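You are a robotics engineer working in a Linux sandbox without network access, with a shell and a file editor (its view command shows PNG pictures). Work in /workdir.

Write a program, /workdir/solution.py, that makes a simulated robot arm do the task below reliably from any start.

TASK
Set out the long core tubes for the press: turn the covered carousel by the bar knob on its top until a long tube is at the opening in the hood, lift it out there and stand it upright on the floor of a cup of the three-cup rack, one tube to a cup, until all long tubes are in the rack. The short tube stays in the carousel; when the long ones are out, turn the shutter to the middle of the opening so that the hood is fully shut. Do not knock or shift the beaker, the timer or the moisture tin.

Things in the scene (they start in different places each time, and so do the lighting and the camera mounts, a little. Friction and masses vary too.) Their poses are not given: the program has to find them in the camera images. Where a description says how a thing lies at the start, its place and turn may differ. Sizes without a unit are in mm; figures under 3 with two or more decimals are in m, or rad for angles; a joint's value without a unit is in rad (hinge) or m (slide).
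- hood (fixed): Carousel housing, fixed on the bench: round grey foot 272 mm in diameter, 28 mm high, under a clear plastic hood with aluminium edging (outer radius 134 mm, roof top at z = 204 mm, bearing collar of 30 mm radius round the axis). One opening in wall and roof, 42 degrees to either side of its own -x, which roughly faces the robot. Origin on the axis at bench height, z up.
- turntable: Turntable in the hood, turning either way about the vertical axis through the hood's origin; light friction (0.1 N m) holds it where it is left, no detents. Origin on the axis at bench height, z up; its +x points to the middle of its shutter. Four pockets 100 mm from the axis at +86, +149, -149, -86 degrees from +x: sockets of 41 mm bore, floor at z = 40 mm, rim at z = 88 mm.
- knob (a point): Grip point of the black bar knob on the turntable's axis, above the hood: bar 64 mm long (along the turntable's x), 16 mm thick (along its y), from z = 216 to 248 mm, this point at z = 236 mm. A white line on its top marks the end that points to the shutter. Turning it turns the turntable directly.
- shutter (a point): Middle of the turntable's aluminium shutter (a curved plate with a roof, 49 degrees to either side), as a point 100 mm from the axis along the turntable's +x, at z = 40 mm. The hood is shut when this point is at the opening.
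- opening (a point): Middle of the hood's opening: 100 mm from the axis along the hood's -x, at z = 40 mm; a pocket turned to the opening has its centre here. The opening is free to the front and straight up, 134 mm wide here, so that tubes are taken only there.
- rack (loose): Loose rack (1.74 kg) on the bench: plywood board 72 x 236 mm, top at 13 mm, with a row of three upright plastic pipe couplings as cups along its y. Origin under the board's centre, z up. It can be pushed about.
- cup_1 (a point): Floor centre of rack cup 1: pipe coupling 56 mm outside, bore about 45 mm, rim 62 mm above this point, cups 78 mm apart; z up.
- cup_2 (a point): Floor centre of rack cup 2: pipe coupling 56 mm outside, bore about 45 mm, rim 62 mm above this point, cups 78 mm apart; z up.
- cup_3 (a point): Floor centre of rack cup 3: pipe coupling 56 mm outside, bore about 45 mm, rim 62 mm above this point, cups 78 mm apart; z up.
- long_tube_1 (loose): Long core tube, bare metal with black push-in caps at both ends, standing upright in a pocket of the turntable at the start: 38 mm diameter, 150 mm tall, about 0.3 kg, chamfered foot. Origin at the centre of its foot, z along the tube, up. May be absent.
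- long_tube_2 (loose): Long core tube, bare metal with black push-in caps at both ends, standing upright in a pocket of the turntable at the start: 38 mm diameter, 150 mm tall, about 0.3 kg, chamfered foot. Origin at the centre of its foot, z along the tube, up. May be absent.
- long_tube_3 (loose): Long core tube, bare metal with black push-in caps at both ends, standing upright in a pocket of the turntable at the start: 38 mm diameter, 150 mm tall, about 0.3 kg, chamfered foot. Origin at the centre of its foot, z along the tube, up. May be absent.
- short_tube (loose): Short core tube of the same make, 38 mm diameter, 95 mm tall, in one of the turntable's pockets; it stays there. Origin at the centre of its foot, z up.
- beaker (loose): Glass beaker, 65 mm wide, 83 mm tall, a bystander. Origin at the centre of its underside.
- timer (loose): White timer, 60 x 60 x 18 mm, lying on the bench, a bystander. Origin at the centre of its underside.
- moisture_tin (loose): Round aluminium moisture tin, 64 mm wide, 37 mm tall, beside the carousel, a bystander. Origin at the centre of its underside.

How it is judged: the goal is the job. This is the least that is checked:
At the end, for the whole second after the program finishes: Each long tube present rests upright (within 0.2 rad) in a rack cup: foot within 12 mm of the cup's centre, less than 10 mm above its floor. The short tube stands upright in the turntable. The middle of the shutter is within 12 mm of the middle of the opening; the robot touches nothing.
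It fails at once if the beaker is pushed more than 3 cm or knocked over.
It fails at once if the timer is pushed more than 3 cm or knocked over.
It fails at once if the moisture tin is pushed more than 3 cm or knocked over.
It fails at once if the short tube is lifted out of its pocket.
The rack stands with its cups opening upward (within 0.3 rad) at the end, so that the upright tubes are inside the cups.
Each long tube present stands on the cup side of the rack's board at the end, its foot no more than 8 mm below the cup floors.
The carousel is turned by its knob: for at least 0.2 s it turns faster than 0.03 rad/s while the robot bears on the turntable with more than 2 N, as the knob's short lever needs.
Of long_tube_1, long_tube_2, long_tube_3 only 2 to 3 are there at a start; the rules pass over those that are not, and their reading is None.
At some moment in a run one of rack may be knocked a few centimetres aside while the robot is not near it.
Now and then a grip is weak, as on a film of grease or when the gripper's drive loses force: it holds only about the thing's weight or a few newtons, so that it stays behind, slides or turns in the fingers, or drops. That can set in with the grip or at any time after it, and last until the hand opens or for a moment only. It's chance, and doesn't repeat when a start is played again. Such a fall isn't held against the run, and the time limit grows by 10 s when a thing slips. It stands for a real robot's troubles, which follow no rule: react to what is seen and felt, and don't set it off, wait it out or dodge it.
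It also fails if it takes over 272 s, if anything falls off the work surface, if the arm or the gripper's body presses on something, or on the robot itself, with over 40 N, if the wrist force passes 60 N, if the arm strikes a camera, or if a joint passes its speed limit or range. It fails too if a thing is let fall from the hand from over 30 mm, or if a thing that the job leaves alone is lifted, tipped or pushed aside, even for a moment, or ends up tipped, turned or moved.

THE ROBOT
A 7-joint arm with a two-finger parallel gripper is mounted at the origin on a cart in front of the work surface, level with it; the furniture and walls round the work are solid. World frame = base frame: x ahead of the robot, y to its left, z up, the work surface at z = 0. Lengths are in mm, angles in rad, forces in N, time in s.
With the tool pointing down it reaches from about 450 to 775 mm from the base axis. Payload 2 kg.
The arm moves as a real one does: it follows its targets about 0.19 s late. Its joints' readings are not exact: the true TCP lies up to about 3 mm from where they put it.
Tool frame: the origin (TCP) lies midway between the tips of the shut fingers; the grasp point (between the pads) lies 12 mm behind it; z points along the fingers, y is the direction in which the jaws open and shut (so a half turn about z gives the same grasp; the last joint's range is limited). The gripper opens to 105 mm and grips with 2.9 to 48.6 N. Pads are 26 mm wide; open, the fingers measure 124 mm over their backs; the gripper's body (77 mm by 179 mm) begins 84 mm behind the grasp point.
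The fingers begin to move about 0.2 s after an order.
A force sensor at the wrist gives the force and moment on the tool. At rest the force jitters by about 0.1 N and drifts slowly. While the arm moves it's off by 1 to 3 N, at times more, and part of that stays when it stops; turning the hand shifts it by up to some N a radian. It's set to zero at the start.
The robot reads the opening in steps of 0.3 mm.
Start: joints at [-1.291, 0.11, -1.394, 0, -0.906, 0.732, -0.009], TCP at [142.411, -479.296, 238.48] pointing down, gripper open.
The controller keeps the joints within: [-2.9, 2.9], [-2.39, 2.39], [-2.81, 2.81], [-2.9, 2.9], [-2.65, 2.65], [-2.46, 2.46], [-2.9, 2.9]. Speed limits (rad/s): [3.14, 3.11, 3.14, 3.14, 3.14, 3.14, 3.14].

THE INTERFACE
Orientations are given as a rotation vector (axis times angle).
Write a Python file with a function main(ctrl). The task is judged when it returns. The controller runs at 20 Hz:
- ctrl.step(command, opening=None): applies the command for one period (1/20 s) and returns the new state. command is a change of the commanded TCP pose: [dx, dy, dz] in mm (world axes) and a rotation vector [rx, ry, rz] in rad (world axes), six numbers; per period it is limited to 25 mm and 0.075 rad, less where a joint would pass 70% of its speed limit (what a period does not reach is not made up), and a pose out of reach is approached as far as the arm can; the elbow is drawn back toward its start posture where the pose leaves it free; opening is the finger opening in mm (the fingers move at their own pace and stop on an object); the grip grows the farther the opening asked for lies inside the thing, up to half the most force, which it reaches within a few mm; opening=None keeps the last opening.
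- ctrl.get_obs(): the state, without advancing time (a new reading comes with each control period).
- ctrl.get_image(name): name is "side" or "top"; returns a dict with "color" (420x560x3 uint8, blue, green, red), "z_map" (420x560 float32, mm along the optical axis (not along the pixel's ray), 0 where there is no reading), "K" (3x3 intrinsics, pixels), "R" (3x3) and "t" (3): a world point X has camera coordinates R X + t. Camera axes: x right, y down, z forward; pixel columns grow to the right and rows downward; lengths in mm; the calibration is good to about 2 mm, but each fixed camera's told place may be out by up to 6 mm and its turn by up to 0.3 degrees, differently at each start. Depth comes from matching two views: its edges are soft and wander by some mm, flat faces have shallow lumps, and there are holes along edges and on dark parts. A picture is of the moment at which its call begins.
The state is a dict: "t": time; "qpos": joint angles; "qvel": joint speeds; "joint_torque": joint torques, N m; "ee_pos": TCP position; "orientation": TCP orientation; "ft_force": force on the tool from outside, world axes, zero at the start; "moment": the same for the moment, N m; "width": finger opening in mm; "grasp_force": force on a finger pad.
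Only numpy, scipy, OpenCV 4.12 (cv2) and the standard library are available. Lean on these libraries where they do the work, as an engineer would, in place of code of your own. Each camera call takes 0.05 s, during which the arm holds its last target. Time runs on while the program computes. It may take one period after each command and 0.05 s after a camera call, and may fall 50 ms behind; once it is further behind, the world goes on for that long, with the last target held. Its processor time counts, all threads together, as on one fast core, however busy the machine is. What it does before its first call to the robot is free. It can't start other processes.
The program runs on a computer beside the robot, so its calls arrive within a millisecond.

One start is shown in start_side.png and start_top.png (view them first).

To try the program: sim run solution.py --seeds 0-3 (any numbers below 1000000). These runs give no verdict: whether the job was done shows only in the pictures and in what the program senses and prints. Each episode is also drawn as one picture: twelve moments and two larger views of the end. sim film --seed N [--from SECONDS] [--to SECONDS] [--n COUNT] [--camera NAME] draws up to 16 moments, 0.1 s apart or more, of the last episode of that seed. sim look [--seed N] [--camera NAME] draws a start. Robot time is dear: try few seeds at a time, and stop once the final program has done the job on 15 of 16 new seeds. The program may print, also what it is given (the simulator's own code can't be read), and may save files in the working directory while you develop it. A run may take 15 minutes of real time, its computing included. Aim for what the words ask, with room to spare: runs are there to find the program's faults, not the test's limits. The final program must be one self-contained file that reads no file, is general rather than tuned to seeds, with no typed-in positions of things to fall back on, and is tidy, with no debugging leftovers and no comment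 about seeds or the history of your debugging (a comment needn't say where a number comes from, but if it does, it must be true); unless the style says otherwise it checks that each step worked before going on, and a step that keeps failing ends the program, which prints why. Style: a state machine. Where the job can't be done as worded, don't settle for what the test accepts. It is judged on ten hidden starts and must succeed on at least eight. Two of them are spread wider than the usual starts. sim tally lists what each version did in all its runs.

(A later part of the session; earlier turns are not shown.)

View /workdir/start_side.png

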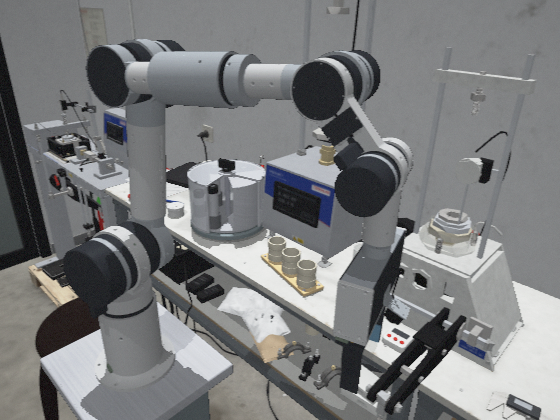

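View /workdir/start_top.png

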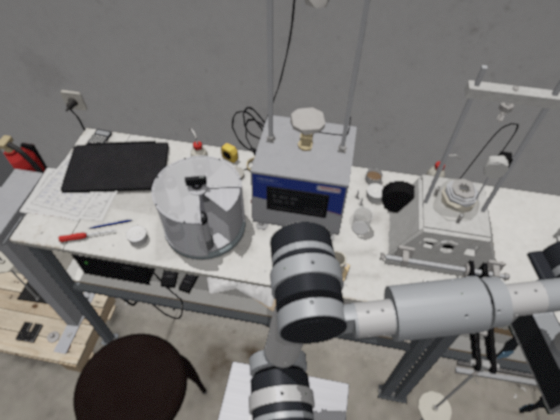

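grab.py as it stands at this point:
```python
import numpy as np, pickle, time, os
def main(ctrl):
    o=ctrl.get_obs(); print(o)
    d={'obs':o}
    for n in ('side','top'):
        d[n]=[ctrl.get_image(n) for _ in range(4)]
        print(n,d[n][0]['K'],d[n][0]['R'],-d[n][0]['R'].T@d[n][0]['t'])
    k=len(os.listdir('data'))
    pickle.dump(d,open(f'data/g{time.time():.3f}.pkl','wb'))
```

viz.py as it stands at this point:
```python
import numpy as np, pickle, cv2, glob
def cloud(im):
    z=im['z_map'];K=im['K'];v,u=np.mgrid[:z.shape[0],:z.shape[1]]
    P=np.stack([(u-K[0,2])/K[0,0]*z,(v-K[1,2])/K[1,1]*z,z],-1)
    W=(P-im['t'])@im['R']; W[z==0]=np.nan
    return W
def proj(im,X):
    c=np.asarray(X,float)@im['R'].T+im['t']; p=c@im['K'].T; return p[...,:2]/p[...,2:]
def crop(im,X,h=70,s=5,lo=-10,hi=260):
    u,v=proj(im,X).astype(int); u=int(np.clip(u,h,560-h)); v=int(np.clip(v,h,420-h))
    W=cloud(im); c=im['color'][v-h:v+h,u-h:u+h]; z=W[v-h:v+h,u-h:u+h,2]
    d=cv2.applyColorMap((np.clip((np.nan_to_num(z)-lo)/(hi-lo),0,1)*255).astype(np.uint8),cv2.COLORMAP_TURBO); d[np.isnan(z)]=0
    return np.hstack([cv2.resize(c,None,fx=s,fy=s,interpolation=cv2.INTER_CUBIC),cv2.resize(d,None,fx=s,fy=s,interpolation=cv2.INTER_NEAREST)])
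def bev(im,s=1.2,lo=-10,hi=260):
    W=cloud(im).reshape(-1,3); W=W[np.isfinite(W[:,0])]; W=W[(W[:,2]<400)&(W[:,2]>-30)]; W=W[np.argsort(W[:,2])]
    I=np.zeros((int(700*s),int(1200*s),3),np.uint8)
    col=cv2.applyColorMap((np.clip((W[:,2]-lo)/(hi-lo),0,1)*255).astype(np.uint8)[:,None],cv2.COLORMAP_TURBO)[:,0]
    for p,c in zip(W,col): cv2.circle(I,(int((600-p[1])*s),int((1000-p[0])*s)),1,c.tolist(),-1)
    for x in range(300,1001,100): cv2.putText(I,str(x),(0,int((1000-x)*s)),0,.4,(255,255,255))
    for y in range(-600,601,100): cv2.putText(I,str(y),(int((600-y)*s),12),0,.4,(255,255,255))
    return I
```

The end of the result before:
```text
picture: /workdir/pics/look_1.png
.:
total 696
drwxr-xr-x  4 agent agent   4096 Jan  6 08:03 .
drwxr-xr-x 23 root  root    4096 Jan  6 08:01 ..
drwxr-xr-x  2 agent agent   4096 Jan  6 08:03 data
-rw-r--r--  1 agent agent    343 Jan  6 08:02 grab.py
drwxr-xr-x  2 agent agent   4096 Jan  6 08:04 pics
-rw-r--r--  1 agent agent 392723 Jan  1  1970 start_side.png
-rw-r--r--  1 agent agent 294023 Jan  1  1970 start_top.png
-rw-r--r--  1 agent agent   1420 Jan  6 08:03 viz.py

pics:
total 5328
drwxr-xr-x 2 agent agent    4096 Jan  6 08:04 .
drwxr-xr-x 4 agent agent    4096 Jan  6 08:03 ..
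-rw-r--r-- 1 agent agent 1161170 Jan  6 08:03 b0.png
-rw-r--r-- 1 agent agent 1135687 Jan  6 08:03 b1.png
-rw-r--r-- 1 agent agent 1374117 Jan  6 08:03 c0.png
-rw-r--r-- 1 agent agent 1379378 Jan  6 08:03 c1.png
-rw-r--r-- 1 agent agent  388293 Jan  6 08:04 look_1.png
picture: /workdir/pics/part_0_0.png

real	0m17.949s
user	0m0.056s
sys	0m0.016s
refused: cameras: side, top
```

```bash
cd /workdir; cat > grab.py <<'E'
import numpy as np, pickle, time, os
def main(ctrl):
    d={'obs':ctrl.get_obs()}
    for n in ('side','top'):
        d[n]=[ctrl.get_image(n) for _ in range(2)]
    pickle.dump(d,open(f'data/g{time.time():.3f}.pkl','wb'))
E
time sim run grab.py --seeds 2-11 | tail -3
python3 -c "
from viz import *
fs=sorted(glob.glob('data/g*'))
T=[];S=[]
for i,f in enumerate(fs):
    d=pickle.load(open(f,'rb'))
    T.append(cv2.resize(d['top'][0]['color'][110:310,100:400],None,fx=1.6,fy=1.6)); S.append(cv2.resize(d['side'][0]['color'][130:330,130:430],None,fx=1.6,fy=1.6))
g=lambda L:np.vstack([np.hstack(L[i:i+4]) for i in range(0,12,4)])
cv2.imwrite('pics/T.png',g(T));cv2.imwrite('pics/S.png',g(S))
"
```

View /workdir/pics/T.png

View /workdir/pics/S.png

```text
seed 11: ran (1.5 s)
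  peaks (forces smoothed over 0.04 s; joint_speed as a share of its limit): {'wrist_N': 0.02, 'joint_speed': 0.0}
10 run

real	1m25.528s
user	0m0.138s
sys	0m0.265s
```

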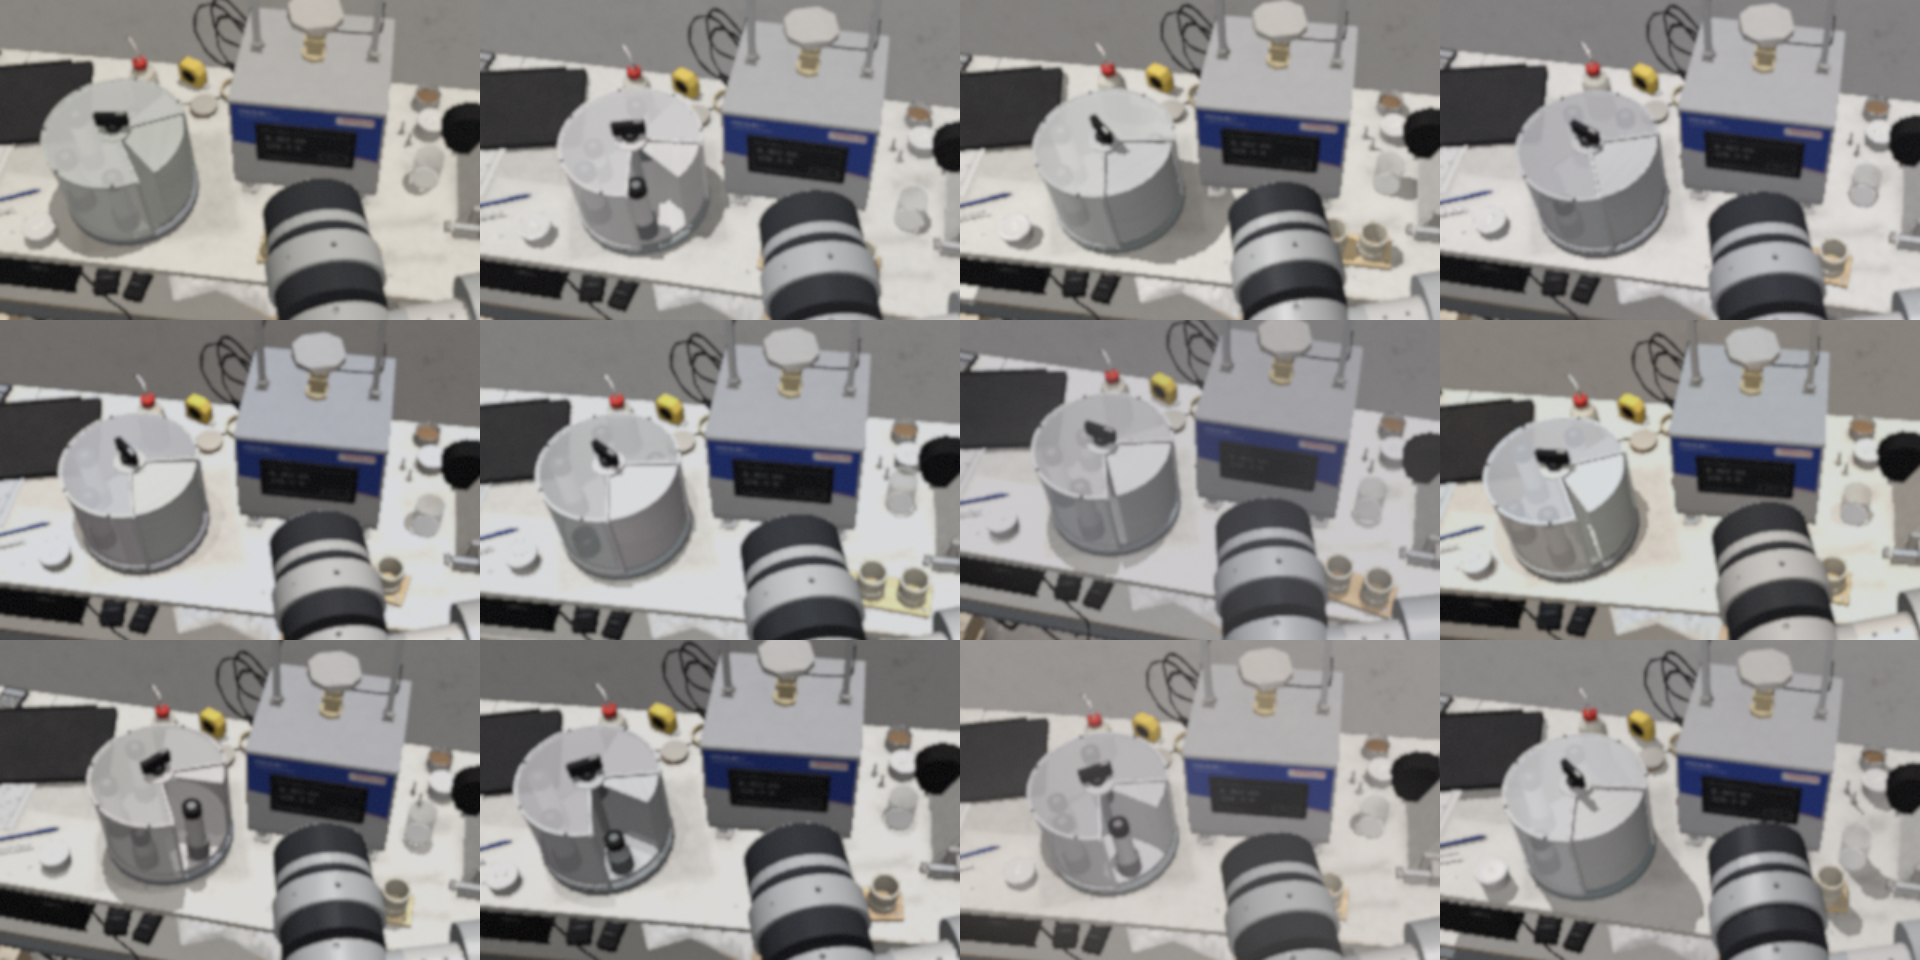

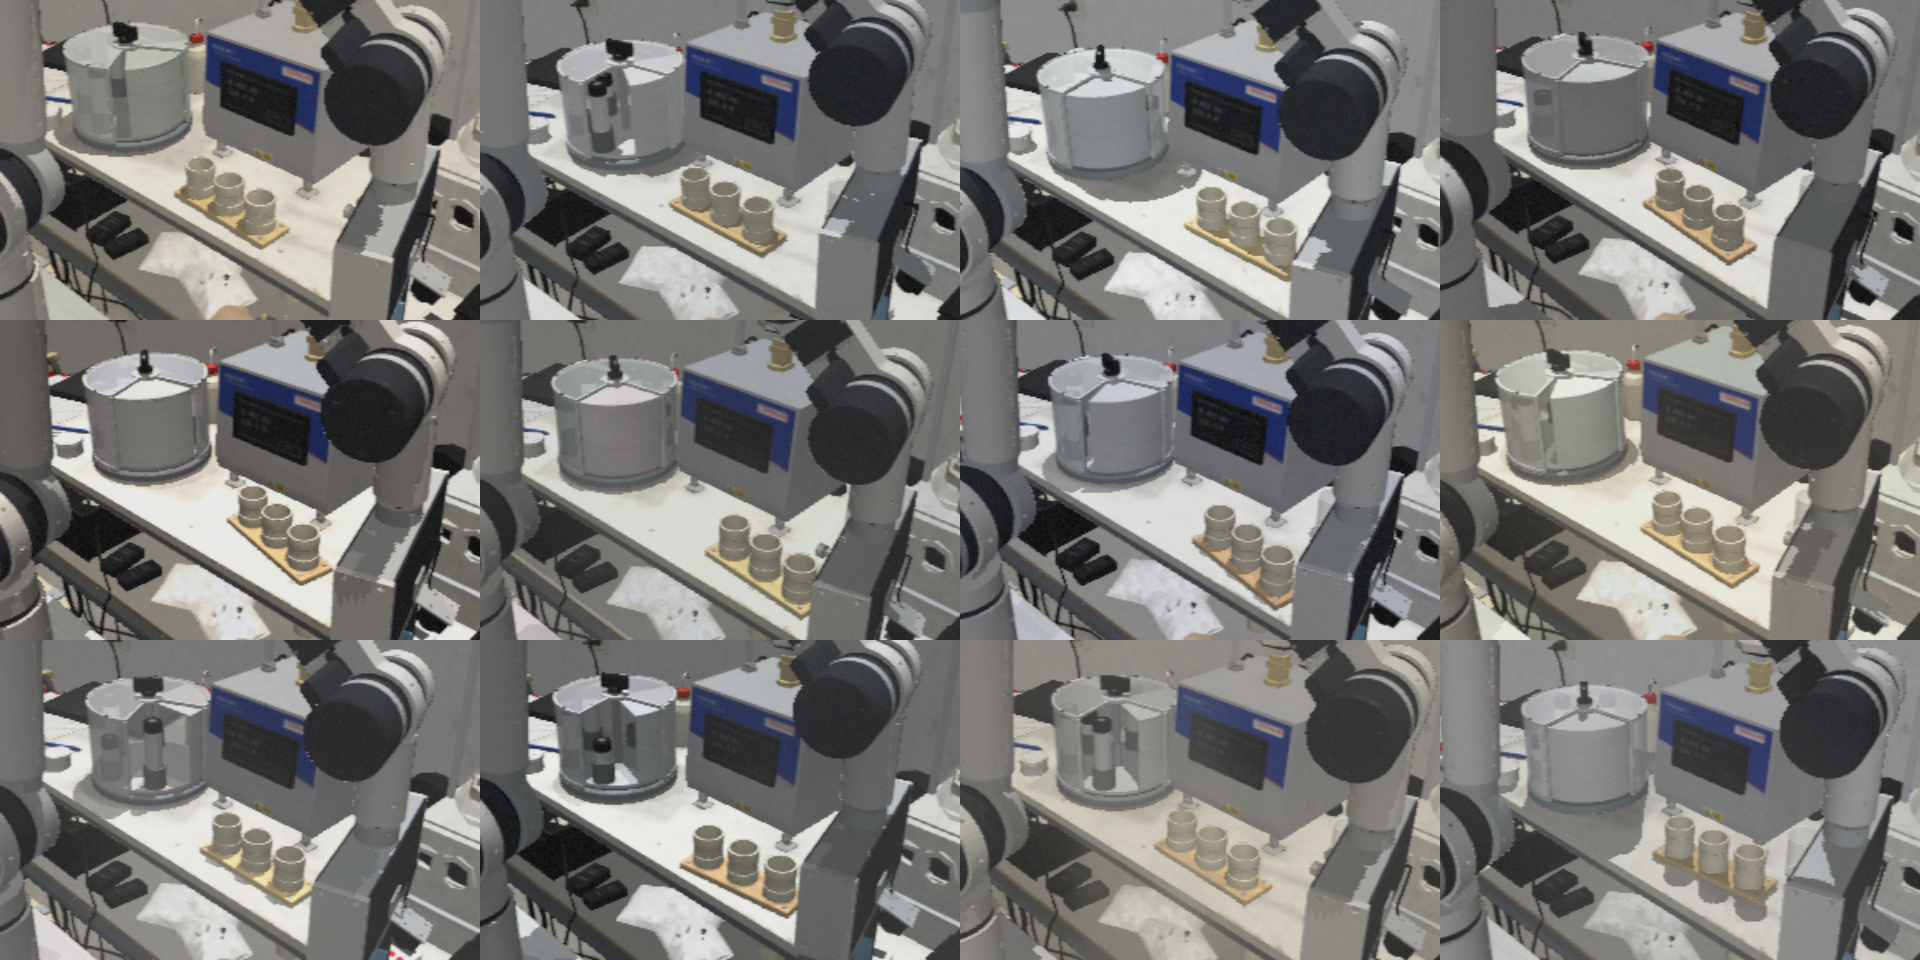

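```bash
cd /workdir; cat > t1.py <<'E'
from viz import *
from scipy.optimize import least_squares
fs=sorted(glob.glob('data/g*'))
out=[]
for f in fs:
    d=pickle.load(open(f,'rb')); row=[]
    for n in ('side','top'):
        im=d[n][0]; W=cloud(im); P=W.reshape(-1,3); P=P[np.isfinite(P[:,0])]
        R=P[(abs(P[:,2]-202)<12)&(P[:,1]>260)&(P[:,0]>400)&(P[:,0]<750)&(P[:,1]<600)]
        c=np.median(R[:,:2],0)
        Q=P[(P[:,2]>45)&(P[:,2]<180)]
        for tol in (30,15,8,5):
            q=Q[abs(np.hypot(*(Q[:,:2]-c).T)-133)<tol]
            c=least_squares(lambda c:np.hypot(*(q[:,:2]-c).T)-133,c,loss='soft_l1').x
        r=np.hypot(*(R[:,:2]-c).T); R=R[(r>45)&(r<120)]
        K=P[(np.hypot(*(P[:,:2]-c).T)<45)&(P[:,2]>np.median(R[:,2])+36)&(P[:,2]<270)]
        print(n,c.round(1),np.percentile(R[:,2],[10,50,90]).round(1),K.mean(0).round(1),len(K),end=' | ')
        z0=np.median(R[:,2])
        g=np.arange(-150,150,1.0); X=np.stack([c[0]-g[:,None]+0*g,c[1]-g[None]+0*g[:,None],z0+0*g[:,None]*g],-1)
        uv=proj(im,X).astype(np.float32); z=cv2.remap(W[...,2].astype(np.float32),uv[...,0],uv[...,1],cv2.INTER_NEAREST)
        I=cv2.applyColorMap((np.clip((np.nan_to_num(z)-z0+12)/20,0,1)*255).astype(np.uint8),cv2.COLORMAP_TURBO); I[np.isnan(z)]=0
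        row.append(I)
        if n=='top':
            X[...,:2]=c+(X[...,:2]-c)/3;X[...,2]=z0+44; uv=proj(im,X).astype(np.float32); row.append(cv2.remap(im['color'],uv[...,0],uv[...,1],cv2.INTER_CUBIC))
    print(); out.append(np.hstack(row))
cv2.imwrite('pics/T.png',np.vstack([np.hstack(out[i:i+2]) for i in range(0,12,2)]))
d=pickle.load(open(fs[0],'rb'))
for n in ('side','top'):
    a,b=d[n][0]['z_map'],d[n][1]['z_map']; m=(a>0)&(b>0)&(a<1500); print(np.percentile(abs(a-b)[m],[50,90]))
E
python3 t1.py
```

View /workdir/pics/T.png

```text
side [573.8 420.2] [193.2 196.7 199.2] [570.3 410.9 237.6] 42 | top [567.7 428.3] [197.1 202.4 205.7] [564.7 420.2 244.3] 97 | 
side [571.9 380.8] [193.  197.2 200.6] [569.  372.  236.7] 42 | top [580.3 376.7] [201.5 206.9 210. ] [575.3 370.4 248.9] 105 | 
side [566.4 387.3] [200.5 207.1 209.9] [557.5 375.6 248.7] 29 | top [572.5 382.5] [199.  205.4 209.1] [565.9 376.9 248.3] 85 | 
side [562.  375.9] [192.8 197.4 199.8] [551.5 358.2 239.6] 32 | top [561.  374.8] [196.9 200.9 204.4] [553.8 366.8 244.4] 108 | 
side [576.  414.4] [199.9 206.3 208.5] [567.7 394.3 249.5] 25 | top [583.8 412.8] [192.3 196.6 199.9] [576.6 405.8 239.8] 76 | 
side [583.  395.1] [192.2 198.6 201.8] [572.9 376.8 239.8] 25 | top [585.  394.1] [191.2 194.2 197.3] [579.2 387.2 237.6] 86 | 
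side [575.6 385.3] [201.7 206.7 209.3] [568.  371.5 247.5] 37 | top [573.2 384.6] [197.9 203.  206.2] [565.2 377.4 244.7] 92 | 
side [565.6 420.7] [194.6 198.2 201.3] [561.4 406.4 238.8] 42 | top [565.8 421.6] [200.3 205.4 208.7] [562.6 419.  247.4] 81 | 
side [572.6 386.9] [197.6 200.6 203.2] [572.8 373.8 241.2] 51 | top [591.6 377.5] [198.1 202.1 205.5] [585.5 373.1 243.9] 73 | 
side [571.  424.2] [198.  201.9 204.1] [567.  411.9 240.9] 24 | top [576.  421.9] [201.8 206.1 209.3] [570.7 413.4 247.4] 100 | 
side [582.3 381.1] [200.7 204.1 206.3] [580.2 369.4 244.5] 54 | top [587.4 374.7] [199.5 203.4 206.4] [581.9 369.  246. ] 99 | 
side [560.6 399. ] [200.7 206.9 209.1] [548.4 381.1 250.3] 22 | top [554.3 394.4] [193.9 199.1 202.4] [546.3 385.8 241.5] 81 | 
[1.89727783 5.76501465]
[2.44732666 7.0526123 ]
```

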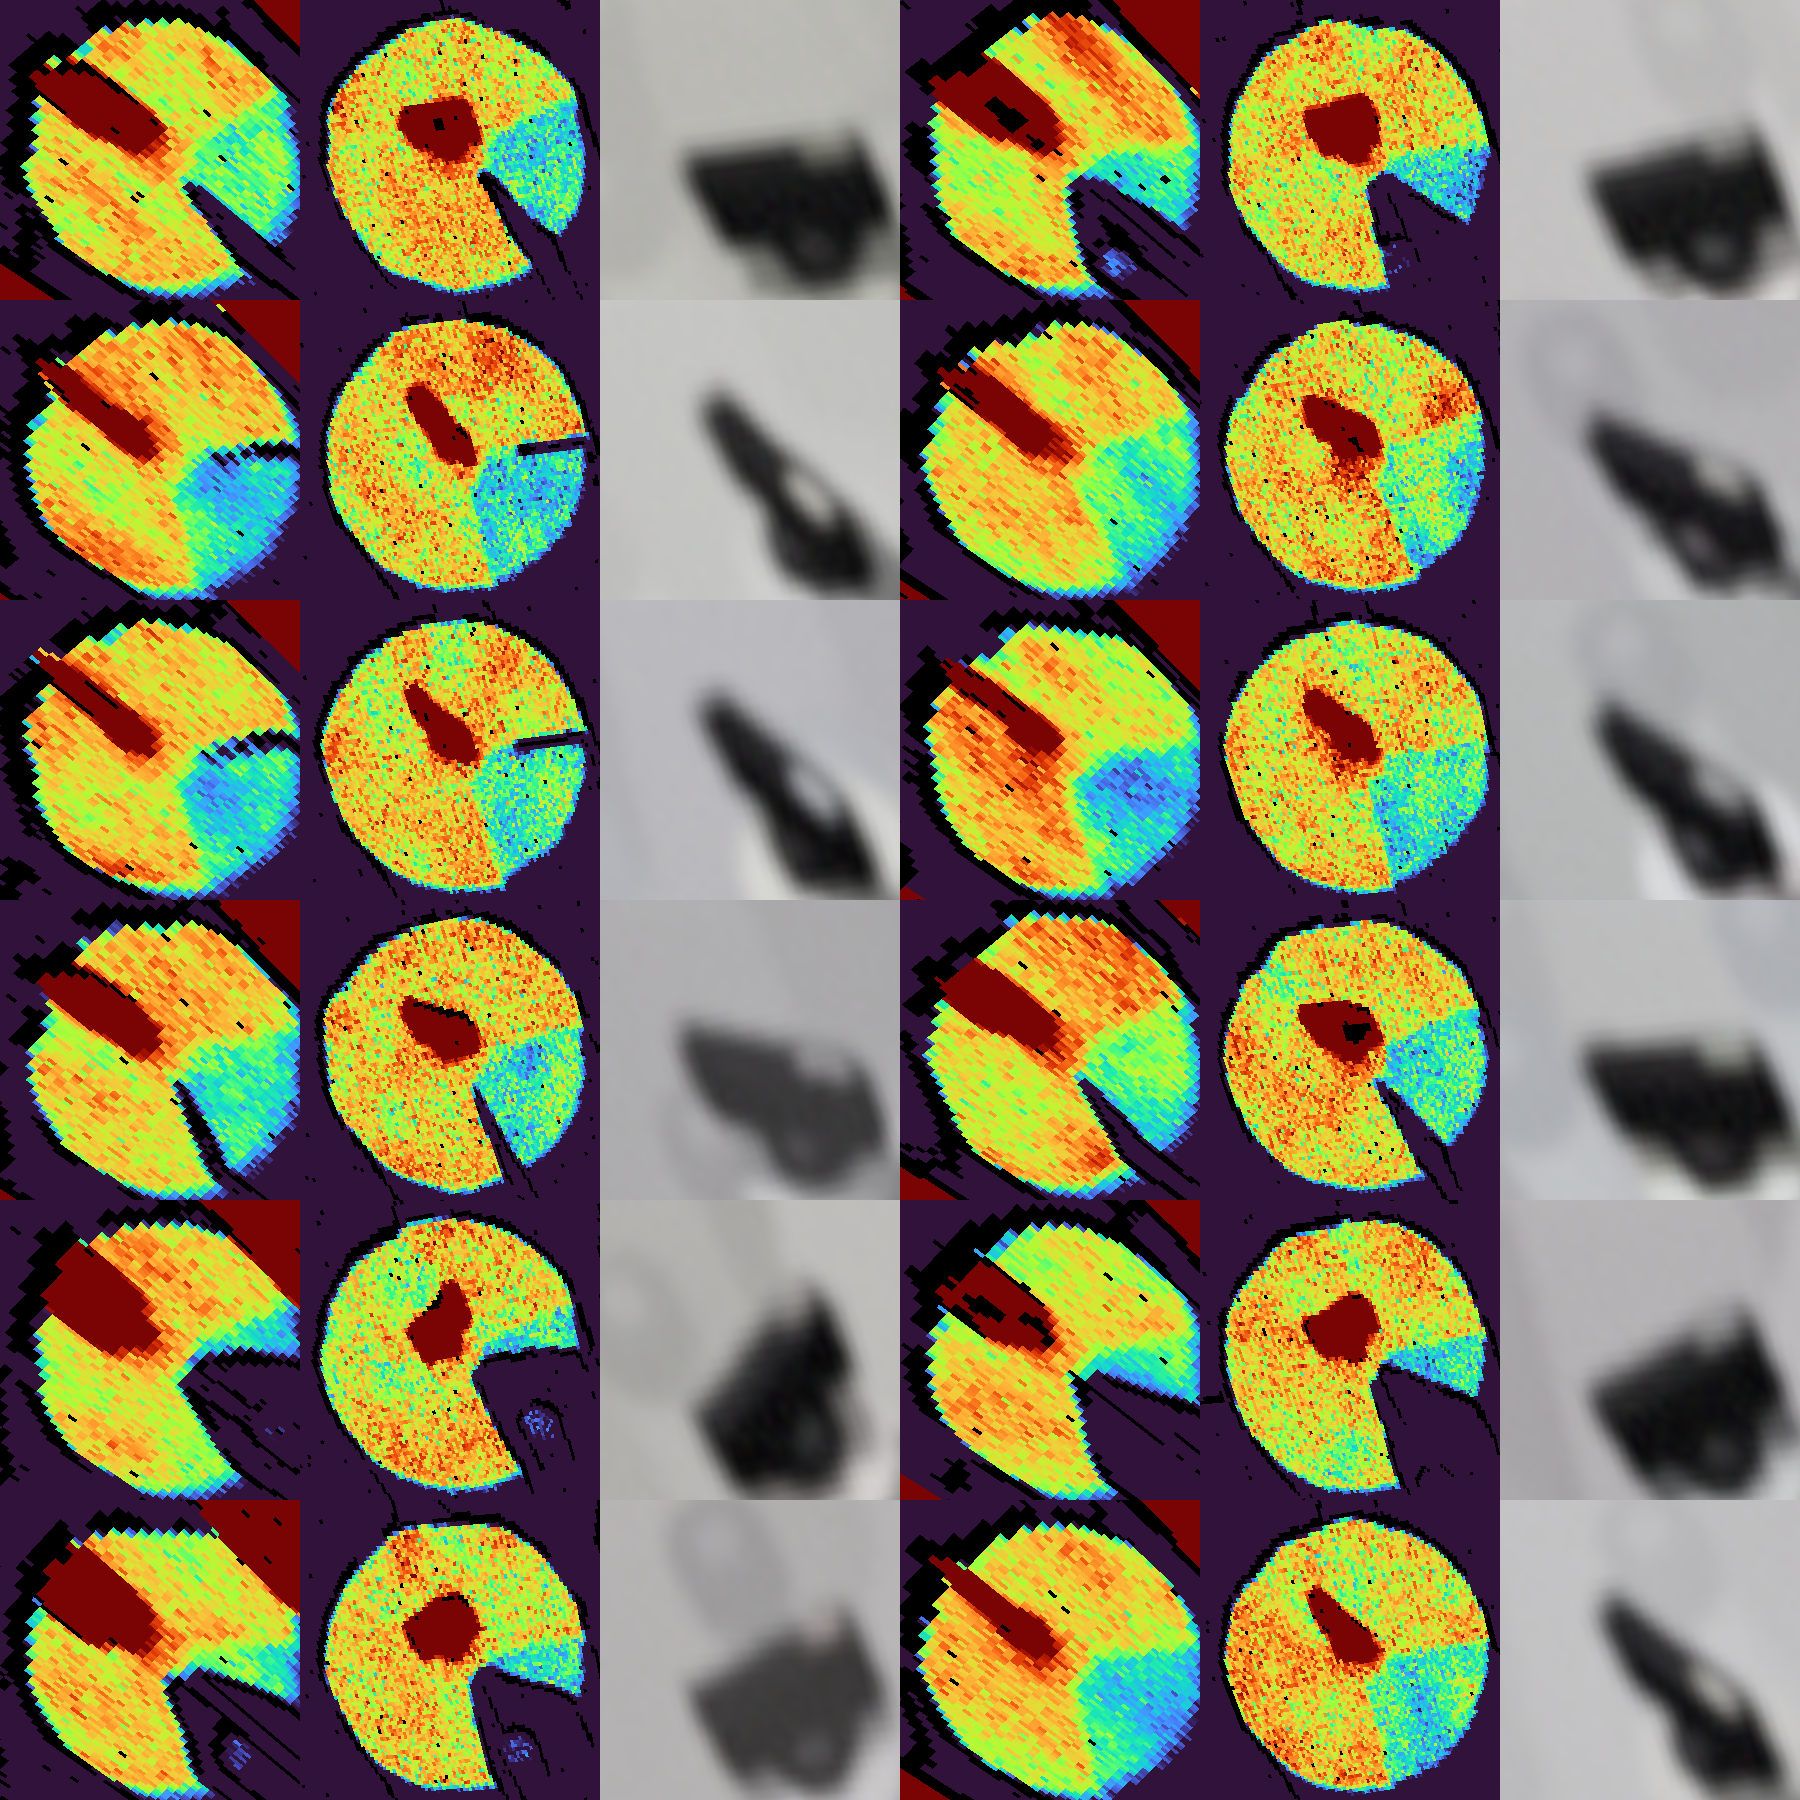

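```bash
cd /workdir; cat > per.py <<'E'
import math
import cv2
import numpy as np
from scipy.optimize import least_squares
from scipy.ndimage import gaussian_filter1d
from scipy.spatial.transform import Rotation

DEG = math.pi / 180
HOOD_R, ROOF_Z = 134.0, 204.0
OPENING_HALF, SHUTTER_HALF = 42 * DEG, 49 * DEG
KNOB_TOP = 248.0
BENCH = (380.0, 900.0, -400.0, 700.0)

def wrap(a, period=2 * math.pi):
    return (a + period / 2) % period - period / 2
def unit(a):
    return np.array([math.cos(a), math.sin(a)])
def bearing(v):
    return np.arctan2(v[..., 1], v[..., 0])
def radius(points, centre):
    return np.hypot(points[..., 0] - centre[0], points[..., 1] - centre[1])

class View:
    def __init__(self, frames, fix=None):
        depth = np.stack([f["z_map"] for f in frames])
        seen = (depth > 0).sum(0)
        depth = np.where(2 * seen > len(frames), depth.sum(0) / np.maximum(seen, 1), np.nan).astype(np.float32)
        self.grey = np.mean([cv2.cvtColor(f["color"], cv2.COLOR_BGR2GRAY) for f in frames], 0, dtype=np.float32)
        self.K, R, t = (np.asarray(frames[0][k], float) for k in "KRt")
        turn, shift = fix or (np.eye(3), np.zeros(3))
        self.R, self.eye = R @ turn.T, turn @ (-R.T @ t) + shift
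        v, u = np.indices(depth.shape, dtype=np.float32)
        rays = np.dstack([(u - self.K[0, 2]) / self.K[0, 0], (v - self.K[1, 2]) / self.K[1, 1], np.ones_like(u)]).astype(np.float32)
        self.xyz = (rays * depth[..., None]) @ self.R.astype(np.float32) + self.eye.astype(np.float32)
        x, y, z = np.moveaxis(self.xyz, 2, 0)
        self.points = self.xyz[(x > BENCH[0]) & (x < BENCH[1]) & (y > BENCH[2]) & (y < BENCH[3]) & (z > -25) & (z < 400)].astype(float)
    def sample(self, image, points, how=cv2.INTER_NEAREST):
        pixels = (points - self.eye) @ self.R.T @ self.K.T
        pixels = (pixels[..., :2] / pixels[..., 2:]).astype(np.float32)
        return cv2.remap(np.ascontiguousarray(image), pixels, None, how)

def level(view):
    pts = view.points[view.points[:, 2] < 25]
    A = np.c_[pts[:, :2], np.ones(len(pts))]
    plane = np.array([0, 0, np.median(pts[:, 2])])
    for band in (10, 6, 4, 4):
        flat = abs(pts[:, 2] - A @ plane) < band
        plane = np.linalg.lstsq(A[flat], pts[flat, 2], rcond=None)[0]
    turn = Rotation.from_rotvec([-plane[1], plane[0], 0]).as_matrix()
    pivot = pts[flat].mean(0)
    return turn, pivot * [1, 1, 0] - turn @ pivot

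CELL = 3.0
def plan_grid(points):
    grid = np.zeros((int((BENCH[1] - BENCH[0]) / CELL) + 1, int((BENCH[3] - BENCH[2]) / CELL) + 1), np.float32)
    grid[tuple(((points[:, :2] - [BENCH[0], BENCH[2]]) / CELL).astype(int).T)] = 1
    return grid
def ring(inner, outer):
    n = int(outer / CELL) + 1
    r = np.hypot(*np.mgrid[-n:n + 1, -n:n + 1]) * CELL
    k = ((r >= inner) & (r <= outer)).astype(np.float32)
    return k / k.sum()
def cover(grid, inner, outer):
    return cv2.filter2D(grid, -1, ring(inner, outer), borderType=cv2.BORDER_CONSTANT)
def peak(score):
    return (np.array(np.unravel_index(score.argmax(), score.shape)) + 0.5) * CELL + [BENCH[0], BENCH[2]]

def locate_hood(view):
    z = view.points[:, 2]
    roof = cv2.dilate(plan_grid(view.points[abs(z - ROOF_Z) < 10]), np.ones((2, 2)))
    wall = plan_grid(view.points[(z > 45) & (z < 180)])
    return peak((cover(roof, 40, 128) - cover(roof, 142, 170)).clip(0) * cover(wall, 127, 139))

def fit_hood(view, centre, opening=None):
    z = view.points[:, 2]
    wall = view.points[(z > 45) & (z < 180) & (radius(view.points, centre) < HOOD_R + 30)]
    for band in (20, 10, 6):
        want = np.full(len(wall), HOOD_R)
        if opening is not None:
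            want[abs(wrap(bearing(wall[:, :2] - centre) - opening)) < OPENING_HALF] -= 5
        near = abs(radius(wall, centre) - want) < band
        centre = least_squares(lambda c: radius(wall[near], c) - want[near], centre, loss="soft_l1", f_scale=2).x
    return centre

ANGLES = np.arange(360) * DEG
def roof_drop(view, centre):
    r = np.arange(55.0, 118.0, 3.0)[None, :, None]
    xy = centre + r * np.stack([np.cos(ANGLES), np.sin(ANGLES)], 1)[:, None]
    top = ROOF_Z
    for _ in range(2):
        z = view.sample(view.xyz[..., 2], np.dstack([xy, np.full(xy.shape[:2], top)]))
        top = np.nanpercentile(z[abs(z - ROOF_Z) < 12], 60)
    drop = np.where(np.isnan(z), np.nan, top - z)
    return drop, top

def find_opening(drop):
    low = np.where(np.isnan(drop), 2.5, drop).clip(-2, 5).mean(1)
    off = abs(wrap(ANGLES[:, None] - ANGLES))
    kern = np.sign(OPENING_HALF + 1e-6 - off) * (abs(off - OPENING_HALF) < 14 * DEG) + 0.3 * (off < OPENING_HALF)
    return ANGLES[gaussian_filter1d(kern @ low, 1.5, mode="wrap").argmax()]

def find_bar(view, centre, top):
    pts = view.points[(radius(view.points, centre) < 45) & (abs(view.points[:, 2] - top - 40) < 10)]
    pts = pts[pts[:, 2] > top + 34]
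    mid = pts[:, :2].mean(0)
    ev, vec = np.linalg.eigh(np.cov(pts[:, :2].T))
    return bearing(vec[:, 1]), mid, np.sqrt(ev)
E
cat > t2.py <<'E'
from per import *
import glob,pickle,time
for f in sorted(glob.glob('data/g*')):
    d=pickle.load(open(f,'rb'))
    c0=None
    for n in ('top','side'):
        t=time.time();v=View(d[n]); t1=time.time()-t; fix=level(v); v=View(d[n],fix)
        if c0 is None: c0=locate_hood(v)
        c=fit_hood(v,c0); drop,top=roof_drop(v,c); ph=find_opening(drop)
        c=fit_hood(v,c,ph); drop,top=roof_drop(v,c); ph=find_opening(drop)
        b,mid,ev=find_bar(v,c,top)
        z=v.points[:,2]; w=v.points[(z>45)&(z<180)]; r=radius(w,c); ins=abs(wrap(bearing(w[:,:2]-c)-ph))<30*DEG; out=abs(wrap(bearing(w[:,:2]-c)-ph))>50*DEG; nr=abs(r-132)<12
        print(n,(Rotation.from_matrix(fix[0]).as_rotvec()[:2]/DEG).round(2),c0,c.round(1),round(top,1),'phi',round(wrap(ph)/DEG),'bar',round(wrap(b-ph,math.pi)/DEG),round(wrap(b+1.5,math.pi)/DEG-1.5/DEG),(mid-c).round(1),ev.round(1),'r',np.median(r[ins&nr]).round(1),np.median(r[out&nr]).round(1),round(t1,3),round(time.time()-t,2))
    print()
E
OMP_NUM_THREADS=1 python3 t2.py 2>&1 | grep -v -i warn
```

```text
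top [-0.17 -0.04] [570.5 429.5] [568.4 425.2] 202.1 phi -107 bar 21 -86 [-3.6 -2.9] [ 6.1 17.5] r 128.7 134.0 0.409 0.6
side [ 0.04 -0.15] [570.5 429.5] [574.8 415.8] 201.2 phi -105 bar 18 -87 [-5.5 -7. ] [ 5.2 17.1] r 128.8 133.6 0.022 0.1

top [-0.04  0.08] [582.5 375.5] [581.2 373. ] 201.7 phi -128 bar 56 -72 [-4.6 -3.7] [ 5.9 17.5] r 128.4 133.9 0.378 0.48
side [-0.16  0.03] [582.5 375.5] [572.5 377.6] 201.7 phi -127 bar 46 -81 [-3.5 -6.6] [ 5.3 18.5] r 128.9 133.5 0.171 0.25

top [-0.04  0.11] [573.5 381.5] [571.9 378.1] 203.0 phi -125 bar -12 -137 [-5.9 -1.7] [ 4.4 17.2] r 129.0 133.4 0.02 0.13
side [-0.29  0.19] [573.5 381.5] [565.6 384.8] 202.2 phi -121 bar -12 -133 [-7.5 -8.6] [ 3.8 19.9] r 129.1 133.7 0.018 0.09

top [0.22 0.18] [561.5 372.5] [561.4 370. ] 201.4 phi -113 bar 0 -113 [-6.4 -4.8] [ 5.  18.6] r 128.6 133.8 0.019 0.13
side [0.27 0.42] [561.5 372.5] [562.8 371.2] 201.8 phi -111 bar -9 -120 [ -7.7 -12.3] [ 5.1 19.3] r 128.9 133.5 0.021 0.1

top [ 0.   -0.03] [585.5 411.5] [583.6 407.3] 202.3 phi -118 bar -12 -130 [-5.1 -0.7] [ 4.3 18.4] r 128.8 133.8 0.022 0.12
side [-0.14  0.1 ] [585.5 411.5] [575.3 411.1] 201.8 phi -118 bar -11 -129 [-10. -19.] [ 3.3 14.4] r 129.1 132.9 0.019 0.08

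top [ 0.   -0.06] [585.5 393.5] [583.8 389.9] 201.5 phi -127 bar 2 -125 [-5.4 -4.2] [ 4.3 18.2] r 128.8 133.5 0.023 0.13
side [-0.11  0.05] [585.5 393.5] [582.3 391.4] 202.2 phi -120 bar -3 -123 [ -7.8 -12.1] [ 4.  18.3] r 128.9 134.1 0.016 0.08

top [0.15 0.13] [573.5 384.5] [573.8 380. ] 201.2 phi -119 bar 12 -107 [-7.  -2.7] [ 5.2 17.4] r 128.9 134.2 0.02 0.16
side [0.04 0.26] [573.5 384.5] [575.3 381.7] 202.2 phi -122 bar 24 -98 [ -6.5 -10.8] [ 4.3 16.3] r 129.3 132.8 0.016 0.09

top [-0.14  0.15] [567.5 420.5] [567.1 417.9] 200.9 phi -110 bar 17 -93 [-3.6  2.3] [ 5.4 16. ] r 128.8 134.3 0.016 0.11
side [ 0.18 -0.05] [567.5 420.5] [567.1 416. ] 201.9 phi -109 bar 11 -98 [ -5.4 -10.2] [ 6.7 17. ] r 128.8 133.3 0.014 0.07

top [0.03 0.1 ] [594.5 387.5] [593.1 377.3] 202.2 phi -110 bar 70 -40 [-5.  -4.4] [ 5.2 17.3] r 123.7 133.8 0.02 0.11
side [-0.31 -0.08] [594.5 387.5] [574.  385.4] 201.5 phi -115 bar 86 -29 [-1.4 -9.8] [ 8.4 16.1] r 124.5 131.8 0.016 0.09

top [-0.05  0.18] [579.5 423.5] [577.3 418.8] 202.1 phi -120 bar 59 -61 [-5.8 -4.5] [ 5.6 16.7] r 128.0 134.4 0.017 0.12
side [ 0.03 -0.02] [579.5 423.5] [572.  422.1] 202.2 phi -124 bar 62 -62 [-5.  -9.5] [ 5.8 15.8] r 128.0 133.3 0.022 0.09

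top [-0.27  0.16] [588.5 375.5] [588.6 372.7] 201.7 phi -125 bar 64 -61 [-5.5 -2.7] [ 5.7 16.2] r 125.3 134.0 0.019 0.12
side [-0.21 -0.2 ] [588.5 375.5] [583.  378.4] 202.2 phi -124 bar 66 -58 [-5.3 -7.2] [ 6.1 17. ] r 126.8 134.2 0.016 0.07

top [ 0.01 -0.09] [552.5 393.5] [553.4 389.6] 200.9 phi -123 bar -10 -133 [-6.5 -3.1] [ 4.2 18. ] r 128.6 133.4 0.017 0.11
side [0.03 0.42] [552.5 393.5] [560.6 395.1] 202.9 phi -123 bar -7 -130 [ -9.6 -12.4] [ 2.8 17.9] r 128.9 132.9 0.018 0.08
```

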